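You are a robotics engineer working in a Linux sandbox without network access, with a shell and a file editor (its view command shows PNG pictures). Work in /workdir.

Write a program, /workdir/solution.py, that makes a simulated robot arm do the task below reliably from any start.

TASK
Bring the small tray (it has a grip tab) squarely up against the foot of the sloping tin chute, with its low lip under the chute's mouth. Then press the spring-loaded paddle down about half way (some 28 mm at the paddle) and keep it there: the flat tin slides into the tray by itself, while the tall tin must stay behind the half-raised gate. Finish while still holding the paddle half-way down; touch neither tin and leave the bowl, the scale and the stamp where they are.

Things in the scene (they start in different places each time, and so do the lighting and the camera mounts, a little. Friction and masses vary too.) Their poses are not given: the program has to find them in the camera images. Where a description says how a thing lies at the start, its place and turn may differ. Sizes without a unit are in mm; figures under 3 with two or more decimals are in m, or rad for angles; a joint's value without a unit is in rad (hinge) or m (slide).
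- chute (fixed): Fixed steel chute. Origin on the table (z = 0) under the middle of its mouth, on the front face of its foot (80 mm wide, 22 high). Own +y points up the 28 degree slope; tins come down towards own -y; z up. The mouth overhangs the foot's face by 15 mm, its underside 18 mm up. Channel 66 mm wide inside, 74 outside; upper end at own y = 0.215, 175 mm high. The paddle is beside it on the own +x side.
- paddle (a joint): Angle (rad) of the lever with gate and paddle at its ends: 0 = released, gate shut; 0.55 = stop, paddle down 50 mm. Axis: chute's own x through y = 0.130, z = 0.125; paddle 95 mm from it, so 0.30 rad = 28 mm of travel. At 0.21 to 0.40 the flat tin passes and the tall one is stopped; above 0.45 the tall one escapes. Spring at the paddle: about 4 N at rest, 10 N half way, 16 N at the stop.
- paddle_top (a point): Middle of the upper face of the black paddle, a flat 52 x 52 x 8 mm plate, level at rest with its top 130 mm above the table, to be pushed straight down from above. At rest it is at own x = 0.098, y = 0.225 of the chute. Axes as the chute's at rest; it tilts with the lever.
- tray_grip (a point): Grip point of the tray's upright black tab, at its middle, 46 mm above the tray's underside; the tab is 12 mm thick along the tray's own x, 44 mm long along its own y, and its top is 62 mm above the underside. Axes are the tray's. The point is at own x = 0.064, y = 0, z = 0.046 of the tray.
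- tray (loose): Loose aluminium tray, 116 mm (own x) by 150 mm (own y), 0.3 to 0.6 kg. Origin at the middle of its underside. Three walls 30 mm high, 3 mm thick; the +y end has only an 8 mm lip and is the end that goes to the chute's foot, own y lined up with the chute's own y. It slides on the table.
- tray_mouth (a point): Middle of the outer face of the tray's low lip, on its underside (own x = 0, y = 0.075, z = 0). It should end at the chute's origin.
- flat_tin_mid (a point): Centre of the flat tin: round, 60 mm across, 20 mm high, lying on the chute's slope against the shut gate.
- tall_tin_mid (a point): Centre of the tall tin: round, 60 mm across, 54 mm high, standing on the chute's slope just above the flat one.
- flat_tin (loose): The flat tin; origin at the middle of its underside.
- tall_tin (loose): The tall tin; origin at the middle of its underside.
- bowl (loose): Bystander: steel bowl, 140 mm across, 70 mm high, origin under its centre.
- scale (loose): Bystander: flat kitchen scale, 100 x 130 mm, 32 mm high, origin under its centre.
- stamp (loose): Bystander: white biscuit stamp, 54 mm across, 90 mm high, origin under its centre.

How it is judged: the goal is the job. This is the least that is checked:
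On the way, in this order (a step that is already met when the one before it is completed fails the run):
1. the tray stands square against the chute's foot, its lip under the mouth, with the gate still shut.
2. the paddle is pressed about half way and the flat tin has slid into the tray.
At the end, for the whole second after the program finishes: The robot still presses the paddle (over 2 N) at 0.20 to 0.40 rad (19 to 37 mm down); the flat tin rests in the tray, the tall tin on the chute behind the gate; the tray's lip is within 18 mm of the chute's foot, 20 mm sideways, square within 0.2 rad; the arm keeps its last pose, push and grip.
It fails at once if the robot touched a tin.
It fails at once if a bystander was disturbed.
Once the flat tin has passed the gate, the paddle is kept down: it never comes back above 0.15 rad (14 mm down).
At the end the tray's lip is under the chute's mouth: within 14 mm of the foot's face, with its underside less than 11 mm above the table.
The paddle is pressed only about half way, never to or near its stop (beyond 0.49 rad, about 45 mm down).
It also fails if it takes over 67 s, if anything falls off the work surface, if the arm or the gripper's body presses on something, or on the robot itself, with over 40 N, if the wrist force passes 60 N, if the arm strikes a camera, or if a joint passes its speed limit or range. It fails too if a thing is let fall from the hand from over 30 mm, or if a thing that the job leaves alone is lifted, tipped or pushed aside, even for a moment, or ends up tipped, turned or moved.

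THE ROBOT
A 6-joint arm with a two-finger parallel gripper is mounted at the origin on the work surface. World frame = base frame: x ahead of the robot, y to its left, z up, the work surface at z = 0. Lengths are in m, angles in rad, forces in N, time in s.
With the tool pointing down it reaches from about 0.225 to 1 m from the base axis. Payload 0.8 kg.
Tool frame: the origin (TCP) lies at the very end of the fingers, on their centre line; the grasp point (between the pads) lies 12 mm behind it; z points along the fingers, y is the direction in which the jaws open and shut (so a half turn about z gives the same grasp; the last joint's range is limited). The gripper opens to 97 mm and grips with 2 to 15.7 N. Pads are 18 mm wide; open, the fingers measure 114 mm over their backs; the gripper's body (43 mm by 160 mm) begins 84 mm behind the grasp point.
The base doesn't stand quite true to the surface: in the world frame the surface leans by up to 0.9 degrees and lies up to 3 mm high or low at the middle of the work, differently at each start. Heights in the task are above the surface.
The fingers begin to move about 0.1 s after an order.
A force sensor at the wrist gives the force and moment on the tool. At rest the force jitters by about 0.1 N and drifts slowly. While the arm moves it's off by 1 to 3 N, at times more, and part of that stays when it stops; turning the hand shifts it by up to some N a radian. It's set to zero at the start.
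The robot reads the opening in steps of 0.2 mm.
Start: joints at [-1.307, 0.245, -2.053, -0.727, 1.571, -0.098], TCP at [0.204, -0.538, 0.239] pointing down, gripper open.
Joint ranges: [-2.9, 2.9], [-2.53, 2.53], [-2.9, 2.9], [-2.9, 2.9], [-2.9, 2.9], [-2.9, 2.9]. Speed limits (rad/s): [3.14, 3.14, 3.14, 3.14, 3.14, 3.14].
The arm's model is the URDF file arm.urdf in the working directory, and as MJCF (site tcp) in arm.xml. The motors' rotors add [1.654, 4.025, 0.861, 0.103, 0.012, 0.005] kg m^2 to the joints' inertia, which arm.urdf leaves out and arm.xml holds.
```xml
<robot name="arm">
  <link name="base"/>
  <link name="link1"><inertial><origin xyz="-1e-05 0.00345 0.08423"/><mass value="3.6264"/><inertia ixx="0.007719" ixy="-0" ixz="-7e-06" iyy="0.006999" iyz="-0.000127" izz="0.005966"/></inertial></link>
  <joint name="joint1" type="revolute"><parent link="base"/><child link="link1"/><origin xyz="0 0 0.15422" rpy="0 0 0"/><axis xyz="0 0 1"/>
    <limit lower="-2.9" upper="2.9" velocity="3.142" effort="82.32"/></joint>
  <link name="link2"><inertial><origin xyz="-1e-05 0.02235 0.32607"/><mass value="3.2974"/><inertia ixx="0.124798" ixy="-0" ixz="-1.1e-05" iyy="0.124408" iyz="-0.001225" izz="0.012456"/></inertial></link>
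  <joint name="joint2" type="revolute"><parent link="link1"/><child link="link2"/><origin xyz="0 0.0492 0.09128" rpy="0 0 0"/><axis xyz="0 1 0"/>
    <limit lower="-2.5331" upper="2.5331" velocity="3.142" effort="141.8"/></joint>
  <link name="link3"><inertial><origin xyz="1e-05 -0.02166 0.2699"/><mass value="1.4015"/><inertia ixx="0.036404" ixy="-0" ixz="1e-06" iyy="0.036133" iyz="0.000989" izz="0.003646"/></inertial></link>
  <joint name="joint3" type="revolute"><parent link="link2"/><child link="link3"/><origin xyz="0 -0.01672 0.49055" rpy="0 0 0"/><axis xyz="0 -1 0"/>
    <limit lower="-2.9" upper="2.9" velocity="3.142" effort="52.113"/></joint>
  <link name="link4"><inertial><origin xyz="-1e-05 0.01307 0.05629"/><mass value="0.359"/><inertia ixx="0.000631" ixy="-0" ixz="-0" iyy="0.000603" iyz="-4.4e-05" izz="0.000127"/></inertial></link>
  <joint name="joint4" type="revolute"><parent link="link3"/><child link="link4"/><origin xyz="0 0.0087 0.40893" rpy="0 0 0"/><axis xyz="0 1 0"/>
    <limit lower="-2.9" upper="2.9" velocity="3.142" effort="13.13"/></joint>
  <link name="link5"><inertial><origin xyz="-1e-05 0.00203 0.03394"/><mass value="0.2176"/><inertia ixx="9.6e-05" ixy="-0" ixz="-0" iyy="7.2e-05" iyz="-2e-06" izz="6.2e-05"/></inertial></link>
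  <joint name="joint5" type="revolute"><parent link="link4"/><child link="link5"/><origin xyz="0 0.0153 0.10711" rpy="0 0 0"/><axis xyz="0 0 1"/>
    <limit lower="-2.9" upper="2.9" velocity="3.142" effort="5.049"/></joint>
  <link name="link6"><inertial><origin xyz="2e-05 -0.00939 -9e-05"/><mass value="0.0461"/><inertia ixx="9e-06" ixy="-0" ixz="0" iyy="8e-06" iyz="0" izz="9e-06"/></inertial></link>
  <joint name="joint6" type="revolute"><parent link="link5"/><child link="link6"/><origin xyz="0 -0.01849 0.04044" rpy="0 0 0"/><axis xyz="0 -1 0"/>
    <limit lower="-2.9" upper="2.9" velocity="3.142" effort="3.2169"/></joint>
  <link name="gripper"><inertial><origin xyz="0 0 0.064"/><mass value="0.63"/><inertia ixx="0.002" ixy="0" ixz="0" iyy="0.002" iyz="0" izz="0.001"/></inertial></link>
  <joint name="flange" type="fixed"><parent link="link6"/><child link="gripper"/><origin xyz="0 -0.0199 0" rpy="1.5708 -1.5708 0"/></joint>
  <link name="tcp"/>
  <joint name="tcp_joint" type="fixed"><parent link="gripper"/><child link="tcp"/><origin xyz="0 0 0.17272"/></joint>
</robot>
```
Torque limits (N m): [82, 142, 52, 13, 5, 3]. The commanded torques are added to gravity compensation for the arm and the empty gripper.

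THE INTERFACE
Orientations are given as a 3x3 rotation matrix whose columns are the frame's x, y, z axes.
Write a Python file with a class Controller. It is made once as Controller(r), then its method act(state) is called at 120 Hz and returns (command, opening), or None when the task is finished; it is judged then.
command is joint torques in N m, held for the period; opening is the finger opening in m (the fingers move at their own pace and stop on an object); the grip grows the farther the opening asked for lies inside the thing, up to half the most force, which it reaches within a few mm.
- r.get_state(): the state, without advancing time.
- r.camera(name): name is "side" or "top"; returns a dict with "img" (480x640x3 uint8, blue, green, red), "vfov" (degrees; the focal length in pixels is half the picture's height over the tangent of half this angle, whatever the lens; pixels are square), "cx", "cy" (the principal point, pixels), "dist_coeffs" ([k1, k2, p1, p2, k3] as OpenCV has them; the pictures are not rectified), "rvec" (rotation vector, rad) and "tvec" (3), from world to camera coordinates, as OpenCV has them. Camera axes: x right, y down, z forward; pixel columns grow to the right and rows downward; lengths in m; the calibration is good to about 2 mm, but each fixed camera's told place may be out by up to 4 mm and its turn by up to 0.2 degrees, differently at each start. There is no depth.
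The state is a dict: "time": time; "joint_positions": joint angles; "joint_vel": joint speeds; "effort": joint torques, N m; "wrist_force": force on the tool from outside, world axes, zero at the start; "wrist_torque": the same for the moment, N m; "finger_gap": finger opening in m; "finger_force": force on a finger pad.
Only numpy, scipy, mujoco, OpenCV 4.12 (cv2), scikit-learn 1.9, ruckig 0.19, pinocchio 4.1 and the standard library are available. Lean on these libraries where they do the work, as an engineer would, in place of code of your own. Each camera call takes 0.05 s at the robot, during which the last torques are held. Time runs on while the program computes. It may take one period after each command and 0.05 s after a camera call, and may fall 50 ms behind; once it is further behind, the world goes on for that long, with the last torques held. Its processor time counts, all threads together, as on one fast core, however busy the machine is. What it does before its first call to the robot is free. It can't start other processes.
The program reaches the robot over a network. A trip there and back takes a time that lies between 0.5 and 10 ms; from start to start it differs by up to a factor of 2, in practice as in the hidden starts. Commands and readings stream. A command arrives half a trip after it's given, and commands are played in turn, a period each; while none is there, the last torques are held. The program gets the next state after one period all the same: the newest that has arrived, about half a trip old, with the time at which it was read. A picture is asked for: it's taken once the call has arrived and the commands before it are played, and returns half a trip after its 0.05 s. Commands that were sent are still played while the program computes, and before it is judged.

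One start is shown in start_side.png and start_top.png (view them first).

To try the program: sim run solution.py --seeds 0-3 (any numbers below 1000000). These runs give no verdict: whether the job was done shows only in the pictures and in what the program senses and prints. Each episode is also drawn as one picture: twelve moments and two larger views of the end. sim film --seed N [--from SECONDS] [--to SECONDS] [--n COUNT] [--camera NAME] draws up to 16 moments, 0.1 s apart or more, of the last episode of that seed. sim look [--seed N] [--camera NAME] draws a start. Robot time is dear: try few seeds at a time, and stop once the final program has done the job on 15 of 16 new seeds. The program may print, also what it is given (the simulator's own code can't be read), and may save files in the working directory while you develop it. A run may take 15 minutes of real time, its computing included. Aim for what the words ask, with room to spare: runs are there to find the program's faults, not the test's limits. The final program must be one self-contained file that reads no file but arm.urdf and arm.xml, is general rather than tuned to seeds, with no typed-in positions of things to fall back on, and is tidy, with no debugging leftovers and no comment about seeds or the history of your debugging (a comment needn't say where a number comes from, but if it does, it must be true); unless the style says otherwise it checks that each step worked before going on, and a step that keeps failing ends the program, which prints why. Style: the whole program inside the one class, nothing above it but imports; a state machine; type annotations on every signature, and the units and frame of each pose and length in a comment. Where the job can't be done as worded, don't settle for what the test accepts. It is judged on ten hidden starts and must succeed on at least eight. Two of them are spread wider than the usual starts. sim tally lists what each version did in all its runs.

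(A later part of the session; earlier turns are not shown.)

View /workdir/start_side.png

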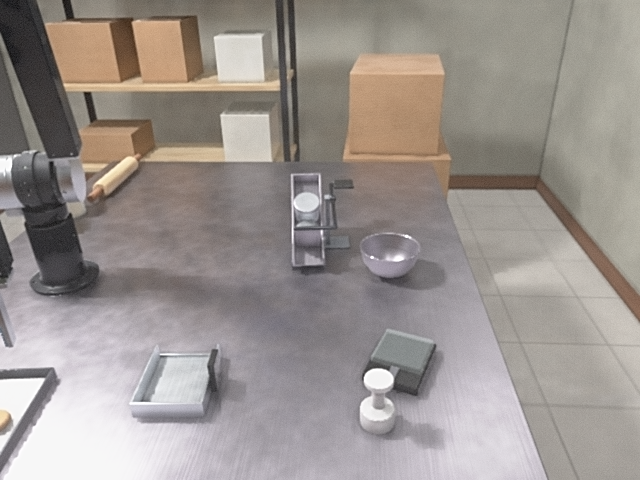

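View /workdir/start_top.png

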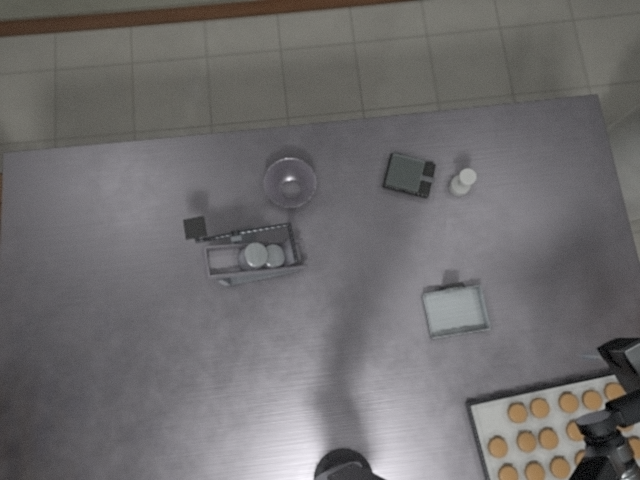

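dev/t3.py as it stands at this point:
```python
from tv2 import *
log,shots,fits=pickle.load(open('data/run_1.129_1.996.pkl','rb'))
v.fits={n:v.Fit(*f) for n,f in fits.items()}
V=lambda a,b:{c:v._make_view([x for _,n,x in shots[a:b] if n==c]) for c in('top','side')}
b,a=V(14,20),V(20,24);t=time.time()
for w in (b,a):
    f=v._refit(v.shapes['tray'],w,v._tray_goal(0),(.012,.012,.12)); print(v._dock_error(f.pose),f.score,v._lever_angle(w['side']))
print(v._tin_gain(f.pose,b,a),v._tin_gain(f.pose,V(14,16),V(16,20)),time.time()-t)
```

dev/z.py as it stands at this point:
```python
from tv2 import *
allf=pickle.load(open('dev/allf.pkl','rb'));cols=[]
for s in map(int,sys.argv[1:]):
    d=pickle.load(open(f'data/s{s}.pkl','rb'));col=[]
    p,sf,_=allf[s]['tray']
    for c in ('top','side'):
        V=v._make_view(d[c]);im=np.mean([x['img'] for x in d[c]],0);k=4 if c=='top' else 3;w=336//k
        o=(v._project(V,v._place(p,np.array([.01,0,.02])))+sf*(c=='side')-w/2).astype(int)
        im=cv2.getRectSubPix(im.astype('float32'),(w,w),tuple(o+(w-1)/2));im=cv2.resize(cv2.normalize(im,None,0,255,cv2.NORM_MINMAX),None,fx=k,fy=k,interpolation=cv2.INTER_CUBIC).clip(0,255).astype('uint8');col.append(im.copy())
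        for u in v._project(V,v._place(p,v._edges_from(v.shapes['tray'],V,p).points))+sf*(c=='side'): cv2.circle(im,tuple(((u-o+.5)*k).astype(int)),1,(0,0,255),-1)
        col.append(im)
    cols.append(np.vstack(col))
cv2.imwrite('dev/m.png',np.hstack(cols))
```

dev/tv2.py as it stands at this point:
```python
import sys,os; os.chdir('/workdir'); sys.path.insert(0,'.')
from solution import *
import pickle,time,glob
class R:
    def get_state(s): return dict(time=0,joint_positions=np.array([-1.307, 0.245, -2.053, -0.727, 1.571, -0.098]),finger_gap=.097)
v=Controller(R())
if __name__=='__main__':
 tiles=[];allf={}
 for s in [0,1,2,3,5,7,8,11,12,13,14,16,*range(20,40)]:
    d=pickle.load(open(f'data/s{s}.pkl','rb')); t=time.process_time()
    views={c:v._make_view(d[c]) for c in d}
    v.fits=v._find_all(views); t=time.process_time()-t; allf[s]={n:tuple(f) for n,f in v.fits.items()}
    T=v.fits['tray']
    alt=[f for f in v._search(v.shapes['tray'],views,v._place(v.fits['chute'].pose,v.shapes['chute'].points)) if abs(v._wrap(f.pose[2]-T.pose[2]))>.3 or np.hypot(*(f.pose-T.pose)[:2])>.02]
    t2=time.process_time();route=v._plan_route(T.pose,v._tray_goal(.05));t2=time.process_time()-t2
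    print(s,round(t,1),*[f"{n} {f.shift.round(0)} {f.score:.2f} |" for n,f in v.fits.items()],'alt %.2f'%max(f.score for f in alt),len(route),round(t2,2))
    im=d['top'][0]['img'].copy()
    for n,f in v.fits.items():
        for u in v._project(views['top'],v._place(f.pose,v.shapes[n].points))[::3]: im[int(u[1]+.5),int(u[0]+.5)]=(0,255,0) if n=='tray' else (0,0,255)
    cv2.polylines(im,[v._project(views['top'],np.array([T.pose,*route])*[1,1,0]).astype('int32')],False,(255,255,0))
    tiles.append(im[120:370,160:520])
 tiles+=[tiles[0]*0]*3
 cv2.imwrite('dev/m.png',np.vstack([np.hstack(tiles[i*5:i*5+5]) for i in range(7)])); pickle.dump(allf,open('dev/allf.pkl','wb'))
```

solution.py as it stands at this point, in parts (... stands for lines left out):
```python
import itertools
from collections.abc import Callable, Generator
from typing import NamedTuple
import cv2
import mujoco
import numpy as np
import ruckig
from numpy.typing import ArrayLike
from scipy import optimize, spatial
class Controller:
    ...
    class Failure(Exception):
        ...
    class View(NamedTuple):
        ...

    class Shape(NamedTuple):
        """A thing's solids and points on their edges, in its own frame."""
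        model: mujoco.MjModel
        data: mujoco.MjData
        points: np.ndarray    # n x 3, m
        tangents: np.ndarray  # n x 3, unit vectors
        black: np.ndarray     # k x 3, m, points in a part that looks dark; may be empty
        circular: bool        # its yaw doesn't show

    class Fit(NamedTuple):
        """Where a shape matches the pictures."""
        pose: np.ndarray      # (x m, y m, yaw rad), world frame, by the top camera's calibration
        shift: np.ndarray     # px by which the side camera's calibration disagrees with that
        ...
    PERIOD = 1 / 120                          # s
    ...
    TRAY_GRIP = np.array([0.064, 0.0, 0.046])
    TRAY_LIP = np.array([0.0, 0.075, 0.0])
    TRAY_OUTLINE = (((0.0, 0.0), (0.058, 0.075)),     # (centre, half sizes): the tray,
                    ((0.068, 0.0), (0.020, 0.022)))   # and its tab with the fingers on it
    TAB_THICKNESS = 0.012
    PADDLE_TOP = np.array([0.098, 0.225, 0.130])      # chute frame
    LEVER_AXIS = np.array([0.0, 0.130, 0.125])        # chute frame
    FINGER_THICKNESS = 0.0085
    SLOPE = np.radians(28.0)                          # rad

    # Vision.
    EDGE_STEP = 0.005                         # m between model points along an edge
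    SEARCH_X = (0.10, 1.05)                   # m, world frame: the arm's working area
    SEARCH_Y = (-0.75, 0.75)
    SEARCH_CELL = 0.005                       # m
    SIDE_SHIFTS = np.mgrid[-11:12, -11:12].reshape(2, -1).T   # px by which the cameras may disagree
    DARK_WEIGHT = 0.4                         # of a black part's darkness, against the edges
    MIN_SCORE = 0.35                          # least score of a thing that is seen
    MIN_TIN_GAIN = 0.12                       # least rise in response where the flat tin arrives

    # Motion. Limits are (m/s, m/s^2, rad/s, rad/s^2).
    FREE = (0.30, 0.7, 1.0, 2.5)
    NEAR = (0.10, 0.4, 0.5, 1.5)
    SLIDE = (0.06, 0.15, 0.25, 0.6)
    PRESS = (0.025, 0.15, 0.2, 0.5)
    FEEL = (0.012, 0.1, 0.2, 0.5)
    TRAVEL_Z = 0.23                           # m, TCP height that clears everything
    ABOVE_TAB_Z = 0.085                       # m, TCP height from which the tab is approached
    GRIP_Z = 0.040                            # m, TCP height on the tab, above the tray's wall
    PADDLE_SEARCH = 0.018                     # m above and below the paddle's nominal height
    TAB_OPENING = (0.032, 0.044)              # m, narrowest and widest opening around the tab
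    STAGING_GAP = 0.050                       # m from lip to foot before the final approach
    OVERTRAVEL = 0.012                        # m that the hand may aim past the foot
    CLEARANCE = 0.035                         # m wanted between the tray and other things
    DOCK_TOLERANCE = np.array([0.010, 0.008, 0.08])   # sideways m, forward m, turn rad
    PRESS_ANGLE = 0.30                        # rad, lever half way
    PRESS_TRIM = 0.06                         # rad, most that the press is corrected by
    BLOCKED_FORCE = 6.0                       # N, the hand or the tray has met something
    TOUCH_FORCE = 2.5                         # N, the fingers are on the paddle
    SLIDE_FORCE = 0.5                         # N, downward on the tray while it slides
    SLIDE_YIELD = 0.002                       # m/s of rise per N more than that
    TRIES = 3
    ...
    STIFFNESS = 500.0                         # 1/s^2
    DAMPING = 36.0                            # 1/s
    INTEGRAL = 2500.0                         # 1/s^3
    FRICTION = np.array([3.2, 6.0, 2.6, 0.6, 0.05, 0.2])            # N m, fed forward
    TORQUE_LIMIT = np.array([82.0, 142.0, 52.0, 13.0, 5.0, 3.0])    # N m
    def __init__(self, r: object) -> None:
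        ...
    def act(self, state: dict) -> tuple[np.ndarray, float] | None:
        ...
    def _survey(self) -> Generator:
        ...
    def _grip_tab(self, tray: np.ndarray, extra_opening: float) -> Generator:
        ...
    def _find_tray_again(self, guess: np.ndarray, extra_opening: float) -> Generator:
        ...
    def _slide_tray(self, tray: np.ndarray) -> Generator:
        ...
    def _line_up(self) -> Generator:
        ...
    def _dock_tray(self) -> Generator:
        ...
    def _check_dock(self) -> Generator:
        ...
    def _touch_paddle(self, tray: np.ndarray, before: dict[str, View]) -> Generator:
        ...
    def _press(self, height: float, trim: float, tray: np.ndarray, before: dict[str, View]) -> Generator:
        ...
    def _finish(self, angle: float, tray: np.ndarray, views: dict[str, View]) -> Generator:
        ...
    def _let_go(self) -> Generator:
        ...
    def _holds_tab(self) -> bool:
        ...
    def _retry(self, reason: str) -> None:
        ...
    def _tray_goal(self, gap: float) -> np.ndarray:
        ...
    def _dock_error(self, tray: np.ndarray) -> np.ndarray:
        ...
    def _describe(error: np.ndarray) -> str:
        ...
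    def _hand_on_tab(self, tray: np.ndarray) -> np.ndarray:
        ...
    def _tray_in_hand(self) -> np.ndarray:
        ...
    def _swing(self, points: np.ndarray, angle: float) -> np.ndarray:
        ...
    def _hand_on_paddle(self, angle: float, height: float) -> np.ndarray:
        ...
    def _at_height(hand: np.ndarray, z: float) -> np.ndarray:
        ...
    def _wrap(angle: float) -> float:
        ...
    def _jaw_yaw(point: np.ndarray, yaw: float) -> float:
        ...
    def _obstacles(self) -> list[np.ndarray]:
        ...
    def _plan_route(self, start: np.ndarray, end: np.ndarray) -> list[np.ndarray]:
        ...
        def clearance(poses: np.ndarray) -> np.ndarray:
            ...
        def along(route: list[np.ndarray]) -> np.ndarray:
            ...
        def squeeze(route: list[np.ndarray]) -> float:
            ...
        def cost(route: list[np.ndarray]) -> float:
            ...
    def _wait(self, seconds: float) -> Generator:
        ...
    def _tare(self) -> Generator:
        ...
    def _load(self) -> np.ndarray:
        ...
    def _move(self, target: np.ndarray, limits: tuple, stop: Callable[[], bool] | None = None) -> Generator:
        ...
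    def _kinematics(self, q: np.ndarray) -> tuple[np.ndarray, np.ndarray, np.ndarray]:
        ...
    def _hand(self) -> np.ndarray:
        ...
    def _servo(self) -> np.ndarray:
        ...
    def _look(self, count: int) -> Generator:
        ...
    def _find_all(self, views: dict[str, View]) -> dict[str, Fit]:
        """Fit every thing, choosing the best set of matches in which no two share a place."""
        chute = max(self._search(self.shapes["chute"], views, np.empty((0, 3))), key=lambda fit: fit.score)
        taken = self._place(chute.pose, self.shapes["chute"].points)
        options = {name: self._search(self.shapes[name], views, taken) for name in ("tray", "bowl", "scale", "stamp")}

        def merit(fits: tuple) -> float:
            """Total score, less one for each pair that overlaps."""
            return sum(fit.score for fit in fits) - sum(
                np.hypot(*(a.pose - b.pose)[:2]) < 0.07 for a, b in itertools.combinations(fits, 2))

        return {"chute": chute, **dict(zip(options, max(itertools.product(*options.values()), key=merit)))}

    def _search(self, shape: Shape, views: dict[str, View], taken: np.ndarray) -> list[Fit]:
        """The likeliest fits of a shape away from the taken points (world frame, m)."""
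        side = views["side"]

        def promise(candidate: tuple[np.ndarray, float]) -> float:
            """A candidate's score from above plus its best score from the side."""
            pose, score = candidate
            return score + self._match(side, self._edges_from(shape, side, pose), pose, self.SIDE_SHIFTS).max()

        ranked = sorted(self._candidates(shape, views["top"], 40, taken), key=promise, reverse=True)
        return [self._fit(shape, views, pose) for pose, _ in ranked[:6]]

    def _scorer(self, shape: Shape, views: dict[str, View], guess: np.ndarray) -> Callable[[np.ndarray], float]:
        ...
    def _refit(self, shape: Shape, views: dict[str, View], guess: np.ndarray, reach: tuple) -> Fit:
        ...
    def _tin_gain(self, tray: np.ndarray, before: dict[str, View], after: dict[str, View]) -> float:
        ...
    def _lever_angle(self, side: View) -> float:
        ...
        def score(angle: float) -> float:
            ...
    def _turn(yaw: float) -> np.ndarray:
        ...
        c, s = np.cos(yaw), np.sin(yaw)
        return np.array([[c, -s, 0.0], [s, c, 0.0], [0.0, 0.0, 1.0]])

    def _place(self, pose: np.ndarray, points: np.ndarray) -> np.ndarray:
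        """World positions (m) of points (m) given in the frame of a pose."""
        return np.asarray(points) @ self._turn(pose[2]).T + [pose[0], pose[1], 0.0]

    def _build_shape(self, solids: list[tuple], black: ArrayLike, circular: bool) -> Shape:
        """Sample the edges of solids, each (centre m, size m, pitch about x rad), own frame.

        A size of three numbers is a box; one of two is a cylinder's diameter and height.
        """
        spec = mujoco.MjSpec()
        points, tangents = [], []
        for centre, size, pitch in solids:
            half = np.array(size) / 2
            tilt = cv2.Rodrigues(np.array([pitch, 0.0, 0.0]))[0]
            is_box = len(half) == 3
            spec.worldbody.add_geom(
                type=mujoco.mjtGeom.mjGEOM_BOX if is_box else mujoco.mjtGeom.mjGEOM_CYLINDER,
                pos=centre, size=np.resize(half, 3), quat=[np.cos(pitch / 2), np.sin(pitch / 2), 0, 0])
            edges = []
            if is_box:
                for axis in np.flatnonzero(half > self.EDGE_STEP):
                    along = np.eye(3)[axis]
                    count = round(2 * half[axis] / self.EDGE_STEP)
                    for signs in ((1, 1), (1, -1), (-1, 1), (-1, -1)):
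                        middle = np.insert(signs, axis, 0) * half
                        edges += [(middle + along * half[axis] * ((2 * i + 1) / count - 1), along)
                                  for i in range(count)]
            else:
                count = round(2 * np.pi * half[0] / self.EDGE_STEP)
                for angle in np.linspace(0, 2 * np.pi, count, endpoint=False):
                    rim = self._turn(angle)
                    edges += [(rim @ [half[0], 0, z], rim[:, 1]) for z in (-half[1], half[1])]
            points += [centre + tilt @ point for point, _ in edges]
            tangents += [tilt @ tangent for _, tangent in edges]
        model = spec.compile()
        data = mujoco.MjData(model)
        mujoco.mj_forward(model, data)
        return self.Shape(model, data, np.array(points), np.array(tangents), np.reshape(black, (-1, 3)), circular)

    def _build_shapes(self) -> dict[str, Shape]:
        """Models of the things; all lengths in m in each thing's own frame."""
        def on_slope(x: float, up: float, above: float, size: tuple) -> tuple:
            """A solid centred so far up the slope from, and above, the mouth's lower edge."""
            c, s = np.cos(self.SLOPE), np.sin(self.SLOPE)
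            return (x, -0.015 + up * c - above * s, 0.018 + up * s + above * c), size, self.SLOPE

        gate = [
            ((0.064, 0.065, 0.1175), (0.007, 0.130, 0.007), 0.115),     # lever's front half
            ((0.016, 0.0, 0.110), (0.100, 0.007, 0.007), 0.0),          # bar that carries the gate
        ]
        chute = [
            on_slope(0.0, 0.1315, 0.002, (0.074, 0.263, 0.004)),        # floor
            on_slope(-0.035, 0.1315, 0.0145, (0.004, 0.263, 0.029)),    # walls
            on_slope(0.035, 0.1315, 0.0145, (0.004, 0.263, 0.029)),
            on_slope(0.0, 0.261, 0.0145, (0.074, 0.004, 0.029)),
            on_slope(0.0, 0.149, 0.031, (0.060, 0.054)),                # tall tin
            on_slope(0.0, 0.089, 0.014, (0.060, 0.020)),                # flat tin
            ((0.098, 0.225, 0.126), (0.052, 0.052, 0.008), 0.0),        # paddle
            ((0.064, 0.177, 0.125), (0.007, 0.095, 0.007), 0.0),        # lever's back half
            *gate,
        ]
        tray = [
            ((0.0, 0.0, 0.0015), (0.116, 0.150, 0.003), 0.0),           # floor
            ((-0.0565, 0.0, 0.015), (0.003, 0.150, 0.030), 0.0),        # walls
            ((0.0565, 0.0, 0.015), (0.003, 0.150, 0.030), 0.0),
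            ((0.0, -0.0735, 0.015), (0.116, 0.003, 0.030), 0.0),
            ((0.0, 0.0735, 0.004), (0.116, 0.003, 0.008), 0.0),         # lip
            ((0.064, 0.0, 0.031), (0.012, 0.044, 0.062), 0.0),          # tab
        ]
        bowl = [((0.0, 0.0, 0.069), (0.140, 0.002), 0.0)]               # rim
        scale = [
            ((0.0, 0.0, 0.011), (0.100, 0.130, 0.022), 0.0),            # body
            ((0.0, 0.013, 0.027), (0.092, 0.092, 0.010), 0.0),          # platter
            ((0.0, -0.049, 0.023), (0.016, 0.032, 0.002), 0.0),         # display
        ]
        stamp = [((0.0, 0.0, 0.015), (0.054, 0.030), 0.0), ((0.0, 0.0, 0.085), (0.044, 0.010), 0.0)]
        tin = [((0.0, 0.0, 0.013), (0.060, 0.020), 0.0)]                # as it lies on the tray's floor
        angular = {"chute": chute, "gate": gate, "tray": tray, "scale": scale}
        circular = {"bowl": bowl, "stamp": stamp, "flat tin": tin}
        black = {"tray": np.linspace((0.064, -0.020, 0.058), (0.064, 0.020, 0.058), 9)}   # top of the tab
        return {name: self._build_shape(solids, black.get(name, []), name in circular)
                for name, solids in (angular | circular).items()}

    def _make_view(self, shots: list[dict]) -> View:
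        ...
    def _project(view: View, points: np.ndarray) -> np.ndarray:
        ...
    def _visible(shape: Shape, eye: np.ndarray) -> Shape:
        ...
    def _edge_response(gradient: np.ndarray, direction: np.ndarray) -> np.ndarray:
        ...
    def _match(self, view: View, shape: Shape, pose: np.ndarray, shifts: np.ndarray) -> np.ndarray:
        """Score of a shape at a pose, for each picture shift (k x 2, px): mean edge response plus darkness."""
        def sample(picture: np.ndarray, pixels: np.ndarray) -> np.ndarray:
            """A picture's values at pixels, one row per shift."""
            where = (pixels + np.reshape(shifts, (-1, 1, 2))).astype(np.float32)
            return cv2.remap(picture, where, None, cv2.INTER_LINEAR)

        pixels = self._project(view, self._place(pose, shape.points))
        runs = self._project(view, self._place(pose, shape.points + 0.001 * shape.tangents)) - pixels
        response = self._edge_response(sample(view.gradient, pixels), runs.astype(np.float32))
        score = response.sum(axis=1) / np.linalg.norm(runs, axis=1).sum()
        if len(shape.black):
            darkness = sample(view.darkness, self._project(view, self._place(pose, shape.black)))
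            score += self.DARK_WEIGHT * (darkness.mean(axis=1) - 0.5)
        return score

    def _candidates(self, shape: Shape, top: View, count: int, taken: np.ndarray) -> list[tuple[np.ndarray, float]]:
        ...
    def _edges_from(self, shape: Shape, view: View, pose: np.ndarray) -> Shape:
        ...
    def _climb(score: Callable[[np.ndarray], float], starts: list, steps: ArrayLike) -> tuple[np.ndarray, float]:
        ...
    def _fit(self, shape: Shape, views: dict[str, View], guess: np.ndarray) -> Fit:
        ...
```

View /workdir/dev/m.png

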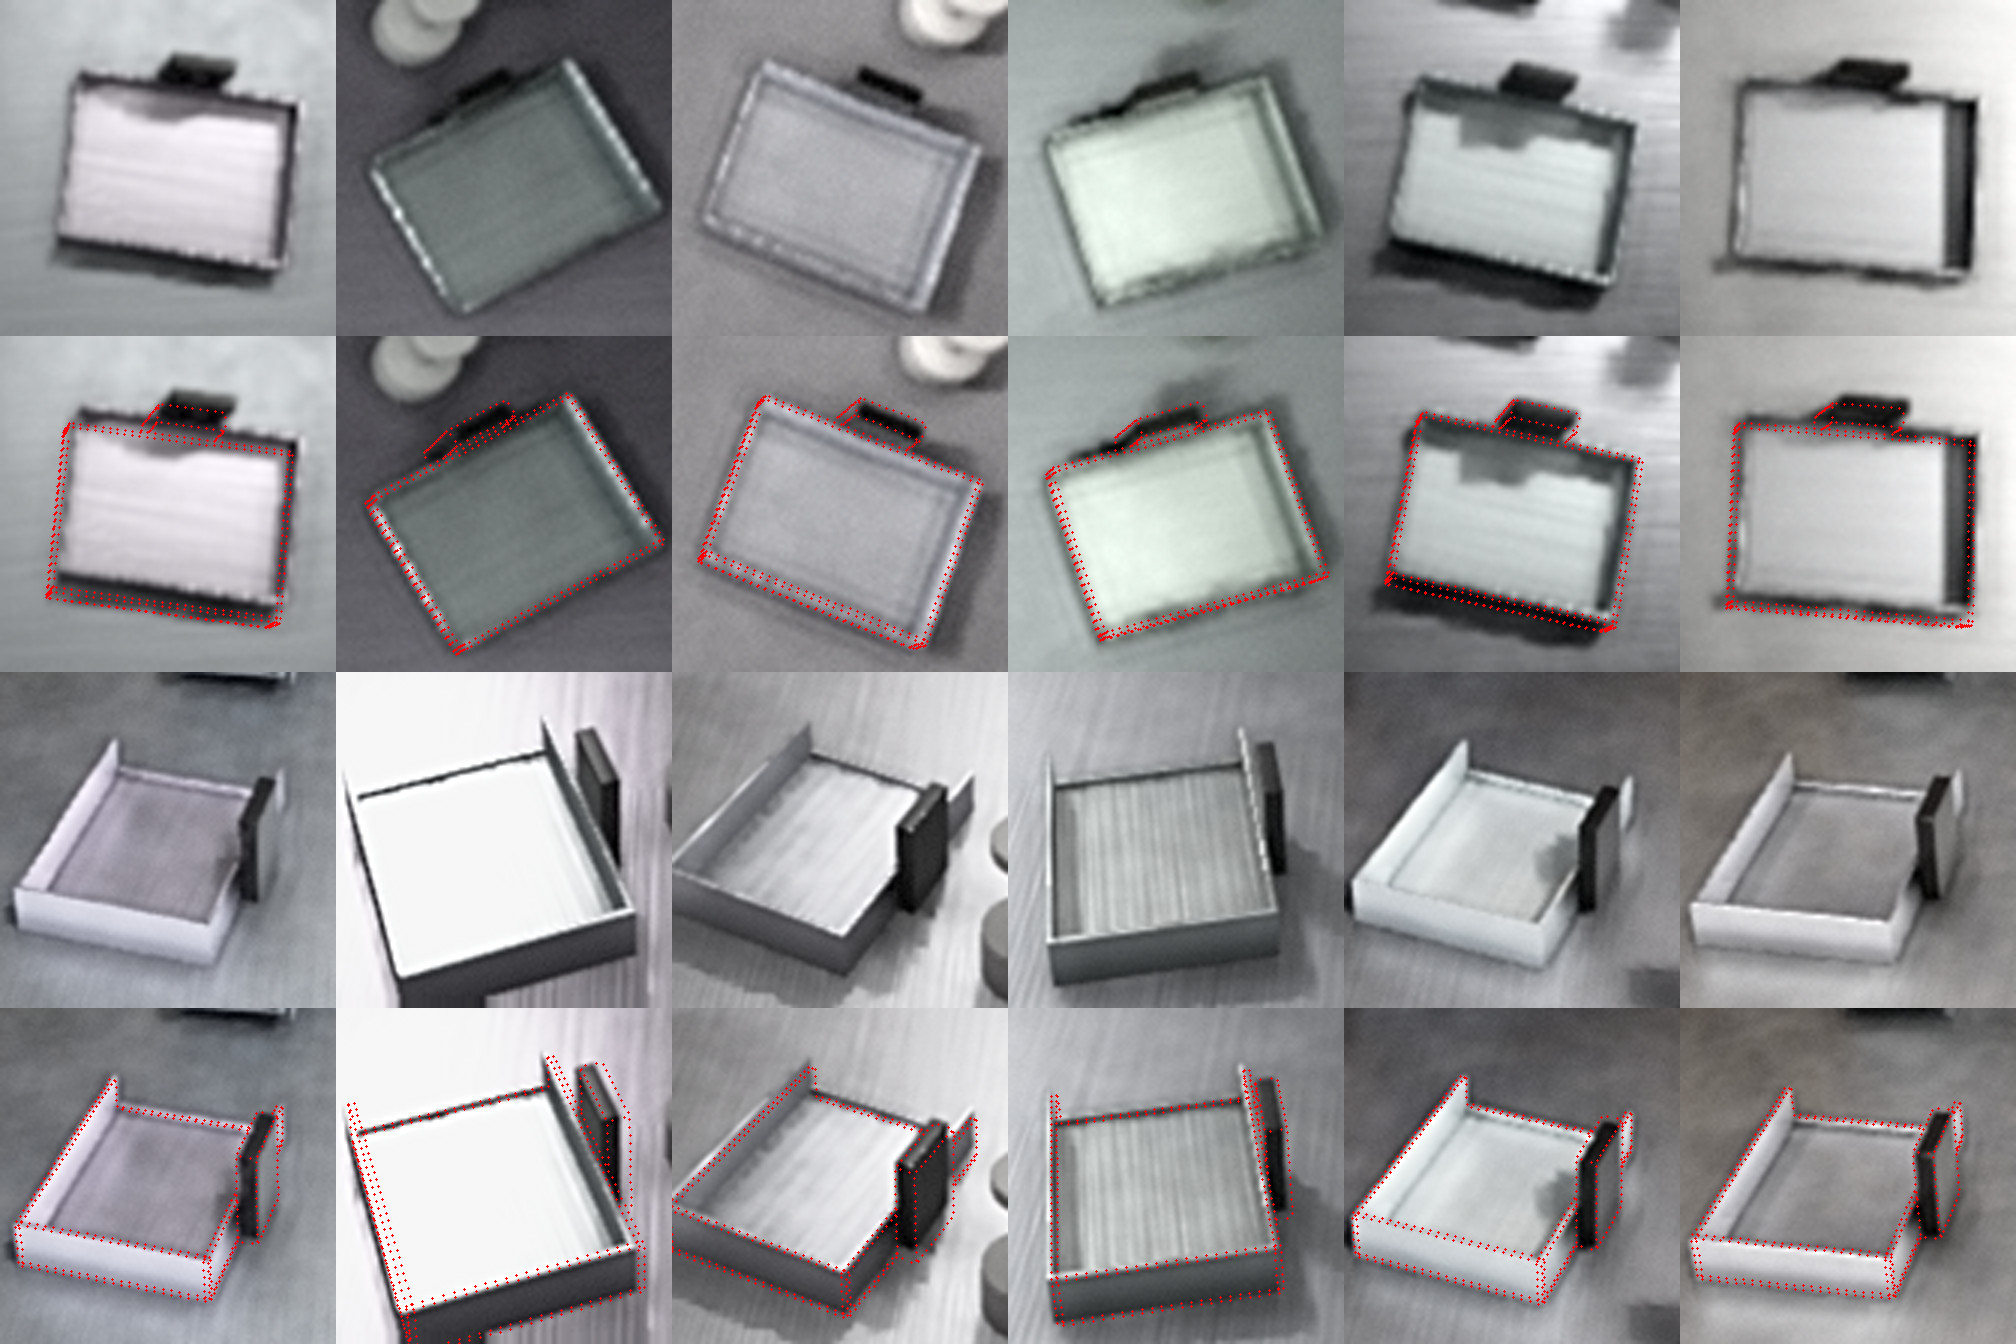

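```bash
cd /workdir; python - <<'E'
s=open('solution.py').read()
def rep(a,b):
    global s
    assert s.count(a)==1,a
    s=s.replace(a,b)
rep("        black: np.ndarray     # k x 3, m, points in a part that looks dark; may be empty","        spots: np.ndarray     # k x 4: a point (m), then 1 if it looks dark or -1 if lighter; may be empty")
rep("black: ArrayLike","spots: ArrayLike"); rep("np.reshape(black, (-1, 3))","np.reshape(spots, (-1, 4))")
rep("""        black = {"tray": np.linspace((0.064, -0.020, 0.058), (0.064, 0.020, 0.058), 9)}   # top of the tab
        return {name: self._build_shape(solids, black.get(name, []), name in circular)""",
"""        tab_spots = [(x, y, 0.060, sign) for x, sign in ((0.065, 1), (0.076, -1)) for y in np.linspace(-0.02, 0.02, 9)]
        return {name: self._build_shape(solids, tab_spots if name == "tray" else [], name in circular)""")
rep("""        if len(shape.black):
            darkness = sample(view.darkness, self._project(view, self._place(pose, shape.black)))
            score += self.DARK_WEIGHT * (darkness.mean(axis=1) - 0.5)
""","""        if len(shape.spots):
            darkness = sample(view.darkness, self._project(view, self._place(pose, shape.spots[:, :3])))
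            score += self.DARK_WEIGHT * (darkness * shape.spots[:, 3]).mean(axis=1)
""")
rep("DARK_WEIGHT = 0.4                         # of a black part's darkness, against the edges","DARK_WEIGHT = 0.5                         # of the black tab's contrast, against the edges\n    SHIFT_COST = np.array([0.006, 0.002])     # score per px^2 that a shift differs from the chute's")
i=s.index("    def _fit(")
s=s[:i]+'''    def _fit(self, shape: Shape, views: dict[str, View], guess: np.ndarray, usual: np.ndarray | None) -> Fit:
        """Refine a coarse pose in both pictures, letting the side picture shift, near usual (px) if given."""
        top, side = views["top"], views["side"]
        top_edges, side_edges = self._edges_from(shape, top, guess), self._edges_from(shape, side, guess)

        def top_score(pose: np.ndarray) -> float:
            """Score of a pose from above."""
            return self._match(top, top_edges, pose, np.zeros(2))[0]

        def side_scores(pose: np.ndarray, shifts: np.ndarray) -> np.ndarray:
            """Scores of a pose from the side, for each shift (px)."""
            cost = 0.0 if usual is None else (shifts - usual) ** 2 @ self.SHIFT_COST
            return self._match(side, side_edges, pose, shifts) - cost

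        turn = 0.0 if shape.circular else 0.02
        pose, _ = self._climb(top_score, [guess], [0.003, 0.003, turn])
        nudges = np.linspace(-0.012, 0.012, 9)
        poses = sorted((pose + [dx, dy, 0.0] for dx, dy in itertools.product(nudges, nudges)), key=top_score)[-6:]
        starts = [np.r_[pose, self.SIDE_SHIFTS[side_scores(pose, self.SIDE_SHIFTS).argmax()]] for pose in poses]
        best, score = self._climb(lambda p: (top_score(p[:3]) + side_scores(p[:3], p[3:])[0]) / 2,
                                  starts, [0.0015, 0.0015, turn / 2, 0.7, 0.7])
        return self.Fit(np.r_[best[:2], self._wrap(best[2])], best[3:], score)
'''
rep('''np.empty((0, 3))), key''','''None), key''')
rep('''        taken = self._place(chute.pose, self.shapes["chute"].points)
        options = {name: self._search(self.shapes[name], views, taken)''','''        options = {name: self._search(self.shapes[name], views, chute)''')
rep('''taken: np.ndarray) -> list[Fit]:
        """The likeliest fits of a shape away from the taken points (world frame, m)."""
        side = views["side"]
''','''chute: Fit | None) -> list[Fit]:
        """The likeliest fits of a shape, away from the chute if that is known already."""
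        side = views["side"]
        taken = self._place(chute.pose, self.shapes["chute"].points) if chute else np.empty((0, 3))
''')
rep("self._fit(shape, views, pose) for pose, _ in ranked[:6]","self._fit(shape, views, pose, chute.shift if chute else None) for pose, _ in ranked[:4]")
open('solution.py','w').write(s)
E
sed -i "s/v._place(v.fits\['chute'\].pose,v.shapes\['chute'\].points))/v.fits['chute'])/; s/max(f.score for f in alt)/max([0]+[f.score for f in alt])/" dev/tv2.py
OMP_NUM_THREADS=1 python dev/tv2.py | sed 's/| scale/sc/'; python dev/t3.py;  python dev/z.py 39 5 24 8 11 30
```

View /workdir/dev/m.png

```text
0 5.6 chute [-2. -1.] 0.66 | tray [-1.  2.] 0.92 | bowl [-1.  0.] 0.63 sc [-2. -0.] 0.66 | stamp [-2.  1.] 0.81 | alt 0.64 1 0.0
1 4.3 chute [4. 2.] 0.66 | tray [3. 4.] 0.90 | bowl [2. 3.] 0.65 sc [3. 5.] 0.69 | stamp [3. 6.] 0.83 | alt 0.60 2 0.11
2 4.6 chute [-1.  1.] 0.74 | tray [-2.  2.] 1.06 | bowl [-4. -0.] 0.87 sc [-2.  5.] 0.76 | stamp [-1.  2.] 0.79 | alt 0.67 1 0.0
3 4.9 chute [1. 2.] 0.74 | tray [1. 4.] 0.92 | bowl [2. 1.] 0.91 sc [ 0. -0.] 0.67 | stamp [-0.  1.] 0.76 | alt 0.60 1 0.0
5 5.0 chute [0. 0.] 0.70 | tray [1. 5.] 0.98 | bowl [ 1. -1.] 0.69 sc [2. 1.] 0.76 | stamp [2. 3.] 0.80 | alt 0.62 2 0.1
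7 4.3 chute [-2. -1.] 0.62 | tray [-1.  1.] 0.91 | bowl [-3. -3.] 0.85 sc [-1. -1.] 0.75 | stamp [-1.  1.] 0.84 | alt 0.59 1 0.0
8 5.7 chute [-0.  1.] 0.76 | tray [-0. -0.] 0.82 | bowl [-2.  2.] 0.69 sc [-1.  2.] 0.76 | stamp [-1.  1.] 0.75 | alt 0.54 1 0.0
11 4.9 chute [2. 0.] 0.59 | tray [1. 1.] 0.66 | bowl [1. 1.] 0.64 sc [2. 3.] 0.73 | stamp [ 3. -1.] 0.74 | alt 0.48 1 0.0
12 6.6 chute [-3.  0.] 0.79 | tray [-3. -1.] 1.04 | bowl [-4. -1.] 0.72 sc [-2.  1.] 0.70 | stamp [-1.  2.] 0.54 | alt 0.68 1 0.0
13 5.4 chute [-2. -1.] 0.75 | tray [-1.  0.] 0.78 | bowl [-3.  2.] 0.79 sc [-3.  0.] 0.73 | stamp [-3.  1.] 0.76 | alt 0.51 1 0.0
14 4.5 chute [0. 2.] 0.86 | tray [0. 4.] 0.91 | bowl [-1.  1.] 0.78 sc [-0.  1.] 0.69 | stamp [-1.  1.] 0.54 | alt 0.64 1 0.0
16 4.9 chute [-0.  0.] 0.77 | tray [ 0. -3.] 0.96 | bowl [-0. -1.] 0.83 sc [ 1. -2.] 0.67 | stamp [-0. -4.] 0.86 | alt 0.61 1 0.0
20 5.0 chute [1. 2.] 0.76 | tray [0. 1.] 0.69 | bowl [-2.  0.] 0.64 sc [-1.  3.] 0.70 | stamp [-1. -4.] 0.76 | alt 0.47 1 0.0
21 5.4 chute [-2.  2.] 0.68 | tray [-3. -1.] 0.76 | bowl [-3.  2.] 0.83 sc [-2.  3.] 0.69 | stamp [-4.  1.] 0.84 | alt 0.48 1 0.0
22 5.4 chute [-0. -0.] 0.74 | tray [-1. -1.] 0.81 | bowl [ 0. -3.] 0.73 sc [-0.  4.] 0.64 | stamp [-1. -1.] 0.82 | alt 0.50 2 0.12
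23 5.5 chute [-2. -1.] 0.70 | tray [-3. -2.] 0.94 | bowl [-2. -1.] 0.80 sc [-1. -2.] 0.69 | stamp [-3. -4.] 0.67 | alt 0.64 1 0.0
24 6.5 chute [0. 3.] 0.72 | tray [ 1. 10.] 0.76 | bowl [0. 3.] 0.94 sc [3. 5.] 0.77 | stamp [1. 8.] 0.84 | alt 0.51 1 0.0
25 5.7 chute [ 2. -2.] 0.70 | tray [ 2. -3.] 0.97 | bowl [ 3. -1.] 0.77 sc [ 4. -1.] 0.64 | stamp [ 2. -2.] 0.58 | alt 0.68 1 0.0
26 4.7 chute [1. 1.] 0.64 | tray [3. 2.] 0.73 | bowl [3. 0.] 0.66 sc [4. 1.] 0.76 | stamp [3. 1.] 0.89 | alt 0.49 1 0.0
27 5.7 chute [-2. -0.] 0.70 | tray [-1.  2.] 0.97 | bowl [-4. -2.] 0.85 sc [-3. -1.] 0.75 | stamp [-5. -0.] 0.64 | alt 0.66 1 0.0
28 6.4 chute [1. 1.] 0.76 | tray [1. 1.] 1.03 | bowl [1. 0.] 0.79 sc [1. 0.] 0.80 | stamp [-0. -0.] 0.66 | alt 0.69 1 0.0
29 5.8 chute [1. 0.] 0.70 | tray [ 0. -1.] 0.91 | bowl [ 0. -3.] 0.74 sc [2. 2.] 0.59 | stamp [-2. -3.] 0.73 | alt 0.59 1 0.0
30 6.5 chute [2. 1.] 0.78 | tray [4. 2.] 1.00 | bowl [ 3. -0.] 0.73 sc [ 3. -0.] 0.75 | stamp [ 1. -2.] 0.60 | alt 0.71 1 0.0
31 4.8 chute [-5.  1.] 0.69 | tray [-7.  3.] 0.67 | bowl [-7. -2.] 0.65 sc [-6.  4.] 0.69 | stamp [-7.  0.] 0.75 | alt 0.48 1 0.0
32 4.7 chute [ 1. -1.] 0.73 | tray [1. 0.] 1.04 | bowl [-0. -1.] 0.85 sc [ 2. -1.] 0.84 | stamp [ 1. -0.] 0.89 | alt 0.62 1 0.0
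33 5.9 chute [-1.  1.] 0.59 | tray [-0.  2.] 0.80 | bowl [-0.  2.] 0.65 sc [-1.  2.] 0.72 | stamp [-1.  2.] 0.85 | alt 0.51 1 0.0
34 5.0 chute [ 2. -0.] 0.75 | tray [ 3. -0.] 0.91 | bowl [1. 1.] 0.75 sc [3. 2.] 0.66 | stamp [2. 1.] 0.68 | alt 0.59 1 0.0
35 4.9 chute [-3.  1.] 0.64 | tray [-1.  1.] 0.69 | bowl [-2.  4.] 0.60 sc [-1.  3.] 0.75 | stamp [-2.  3.] 0.82 | alt 0.56 1 0.0
36 4.5 chute [ 0. -3.] 0.66 | tray [ 1. -5.] 0.92 | bowl [-0. -2.] 0.76 sc [ 1. -2.] 0.64 | stamp [-0. -4.] 0.71 | alt 0.66 1 0.0
37 4.6 chute [-1.  1.] 0.68 | tray [-2. -2.] 1.01 | bowl [-1.  1.] 0.67 sc [-2. -1.] 0.69 | stamp [-3. -4.] 0.70 | alt 0.58 1 0.0
38 6.1 chute [ 0. -1.] 0.75 | tray [-0. -1.] 0.90 | bowl [ 1. -1.] 0.84 sc [1. 1.] 0.65 | stamp [-0. -5.] 0.62 | alt 0.63 1 0.0
39 5.0 chute [1. 1.] 0.79 | tray [2. 3.] 0.92 | bowl [ 0. -0.] 0.78 sc [1. 1.] 0.76 | stamp [1. 3.] 0.65 | alt 0.64 1 0.0
[ 0.00509887 -0.00308442  0.0115765 ] 0.7983329222189925 0.0
[ 0.00462668 -0.00386691  0.01921577] 0.6319697635989732 0.28
0.5411722874915467 0.024052544812677046 0.5996344089508057
```

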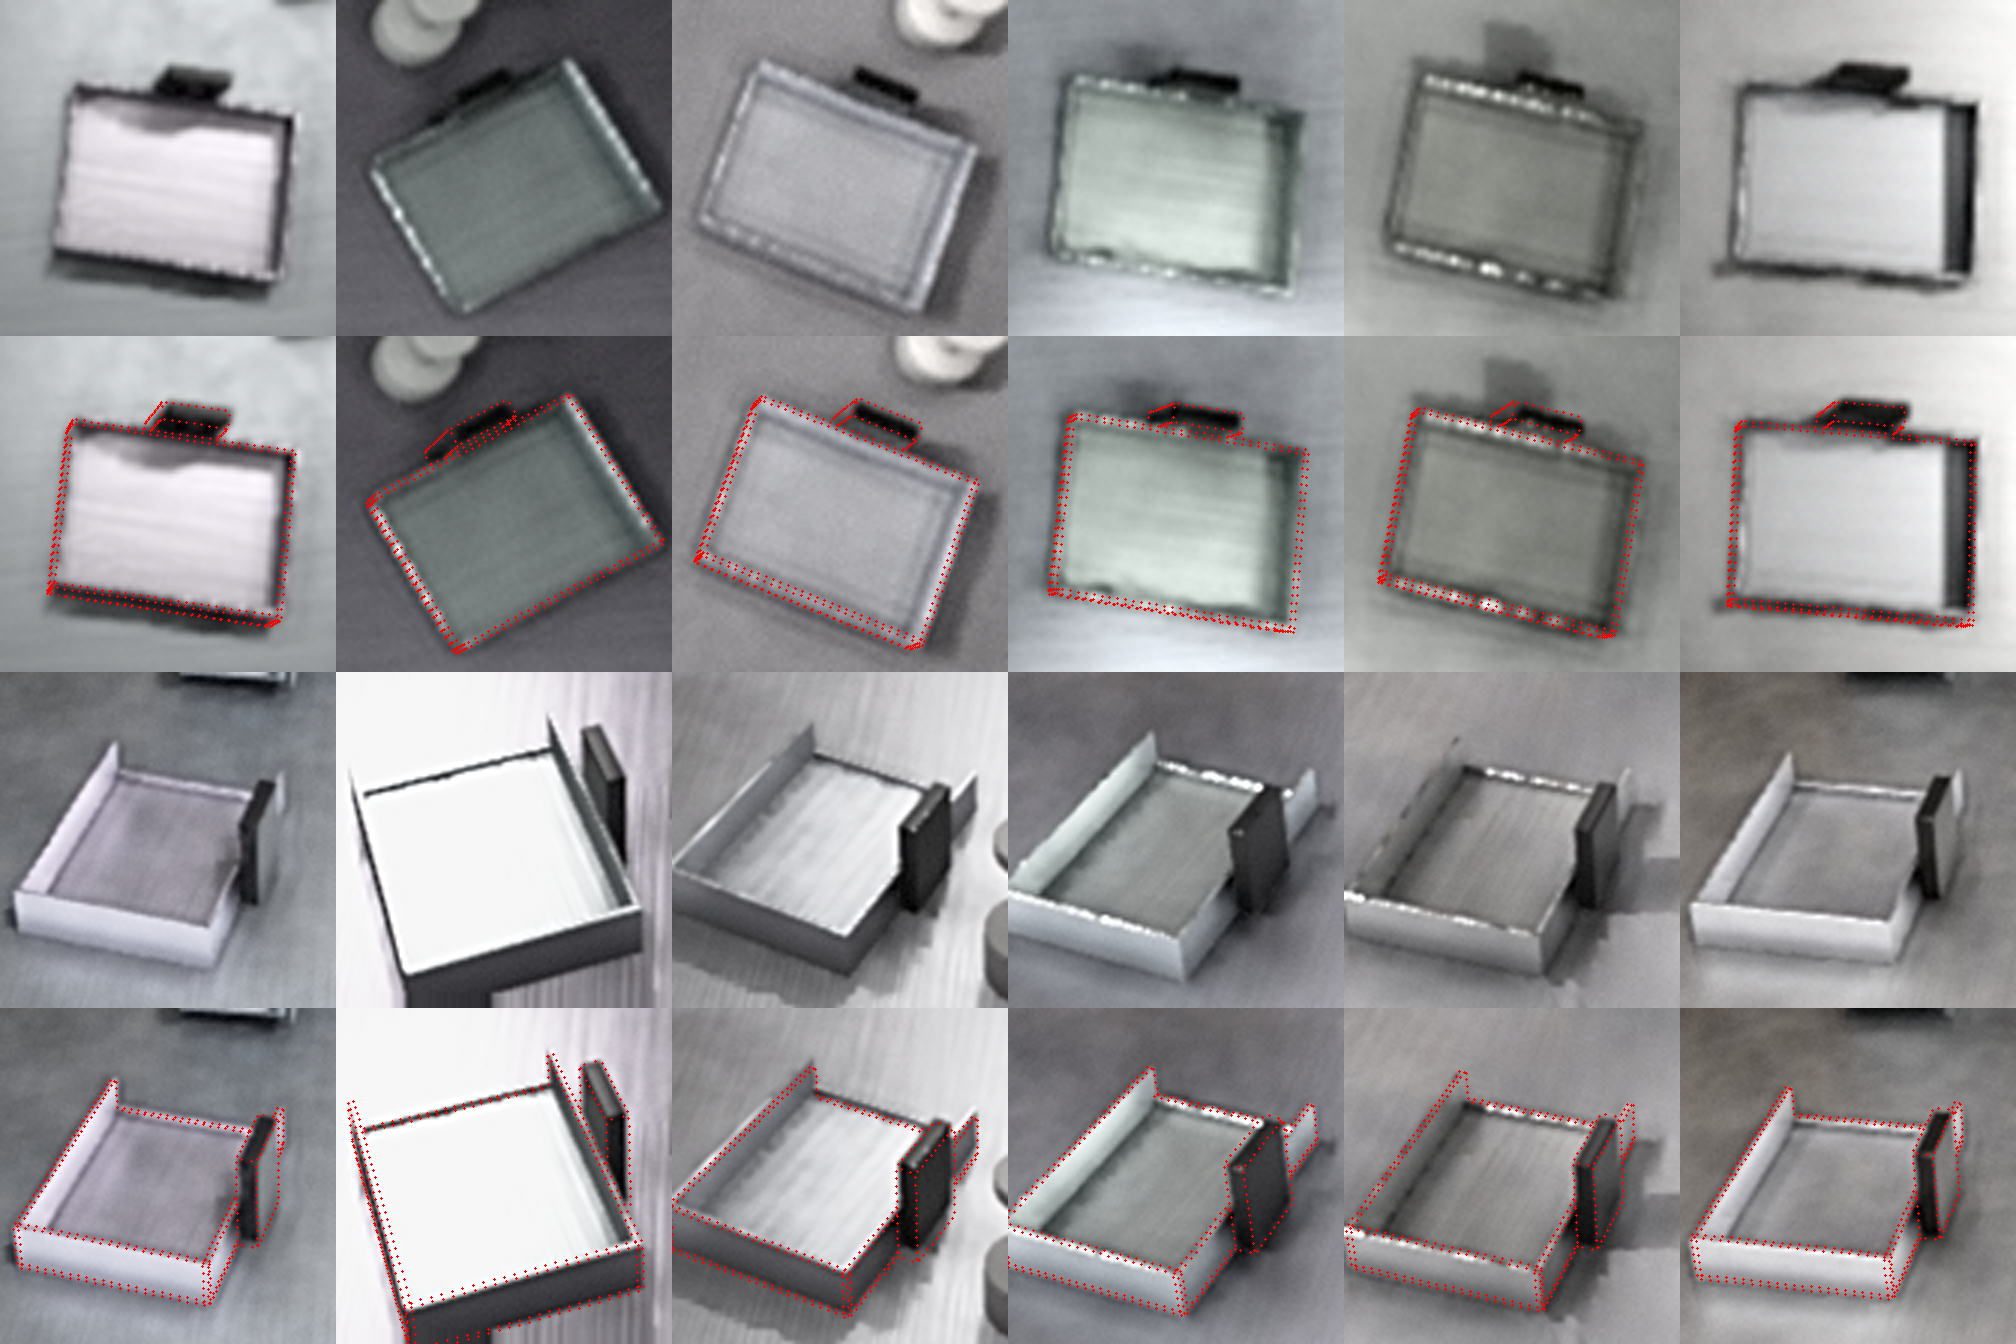

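```bash
cd /workdir; cat >> dev/wrap.py <<'E'
    def _refit(s,shape,views,guess,reach):
        f=super()._refit(shape,views,guess,reach)
        print('  refit',s.state.__name__,round(s.sensed['time'],1),(f.pose-guess).round(4),round(f.score,2),'bias',s.bias.round(4),'rise',round(s.rise,4)); return f
    def _tin_gain(s,*a):
        g=super()._tin_gain(*a); print('  gain',round(g,2)); return g
E
cat solution.py dev/wrap.py > dev/trial.py; sim run dev/trial.py --seeds 5,24,11,31
```

```text
seed 5: ran (34.22 s, 4.33 s of it while the program computed)
  peaks (forces smoothed over 0.04 s; joint_speed as a share of its limit): {'wrist_N': 12.89, 'joint_speed': 0.25}
  printed:
      refit _line_up 16.0 [ 0.006  -0.0058 -0.064 ] 0.55 bias [ 0.0014  0.0001 -0.    ] rise 0.0036
      refit _check_dock 25.5 [-0.0053 -0.0044  0.0564] 0.83 bias [-0.005   0.0007 -0.    ] rise 0.0
    Tray docked: -9.1 mm sideways, 5.0 mm short, turned 0.056 rad
      refit _press 32.3 [ 0.0043 -0.0291  0.    ] 0.57 bias [-0.005   0.0007 -0.    ] rise 0.0
      gain 0.48
      refit _finish 32.3 [-0.0006  0.001   0.0041] 0.84 bias [-0.005   0.0007 -0.    ] rise 0.0
    Flat tin in the tray; paddle held at 0.28 rad with 12.3 N; tray -10.1 mm sideways, 4.1 mm short, turned 0.060 rad
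    log 1.122_1.992
seed 24: ran (34.04 s, 4.0 s of it while the program computed)
  peaks (forces smoothed over 0.04 s; joint_speed as a share of its limit): {'wrist_N': 11.43, 'joint_speed': 0.41}
  printed:
      refit _line_up 16.1 [ 0.0054 -0.0074  0.1228] 0.49 bias [0.0005 0.     0.    ] rise 0.0034
      refit _check_dock 25.5 [-0.008  -0.0009  0.006 ] 0.82 bias [-0.0043 -0.      0.    ] rise 0.0
    Tray docked: -8.4 mm sideways, 0.9 mm short, turned 0.006 rad
      refit _press 32.1 [ 0.0093 -0.0424  0.    ] 0.83 bias [-0.0043 -0.      0.    ] rise 0.0
      gain 0.65
      refit _finish 32.1 [ 0.0002 -0.0055 -0.0041] 0.64 bias [-0.0043 -0.      0.    ] rise 0.0
    Flat tin in the tray; paddle held at 0.27 rad with 10.9 N; tray -7.9 mm sideways, 6.4 mm short, turned 0.002 rad
    log 1.121_2.114
seed 11: ran (31.97 s, 3.82 s of it while the program computed)
  peaks (forces smoothed over 0.04 s; joint_speed as a share of its limit): {'wrist_N': 13.54, 'joint_speed': 0.4}
  printed:
      refit _line_up 13.3 [ 0.001  -0.0007 -0.0514] 0.39 bias [0.0011 0.0001 0.    ] rise -0.0002
      refit _check_dock 22.8 [-0.0037  0.0023  0.0245] 0.7 bias [0.     0.0003 0.    ] rise 0.0
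    Tray docked: -5.9 mm sideways, -1.6 mm short, turned 0.025 rad
      refit _press 30.1 [-0.0054 -0.0451  0.    ] 0.58 bias [0.     0.0003 0.    ] rise 0.0
      gain 0.44
      refit _finish 30.1 [0.0001 0.0003 0.0016] 0.68 bias [0.     0.0003 0.    ] rise 0.0
    Flat tin in the tray; paddle held at 0.28 rad with 12.6 N; tray -6.0 mm sideways, -1.9 mm short, turned 0.026 rad
    log 1.134_2.153
seed 31: ran (32.2 s, 3.8 s of it while the program computed)
  peaks (forces smoothed over 0.04 s; joint_speed as a share of its limit): {'wrist_N': 12.6, 'joint_speed': 0.38}
  printed:
      refit _line_up 13.9 [-0.0011 -0.0059  0.0018] 0.46 bias [-0.0064 -0.0006 -0.    ] rise 0.0012
      refit _check_dock 23.5 [-0.0006  0.0037 -0.0148] 0.71 bias [-0.0055 -0.0006  0.    ] rise 0.0
    Tray docked: 0.5 mm sideways, -3.7 mm short, turned -0.015 rad
      refit _press 30.3 [ 0.0001 -0.0436  0.    ] 0.61 bias [-0.0055 -0.0006  0.    ] rise 0.0
      gain 0.48
      refit _finish 30.3 [ 0.0001 -0.0059  0.0052] 0.72 bias [-0.0055 -0.0006  0.    ] rise 0.0
    Flat tin in the tray; paddle held at 0.28 rad with 12.3 N; tray 0.3 mm sideways, 2.2 mm short, turned -0.010 rad
    log 1.117_1.981
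seed 5 drawn, picture: /workdir/pics/film_37_5.png
seed 11 drawn, picture: /workdir/pics/film_37_11.png
seed 24 drawn, picture: /workdir/pics/film_37_24.png
seed 31 drawn, picture: /workdir/pics/film_37_31.png
4 run
```

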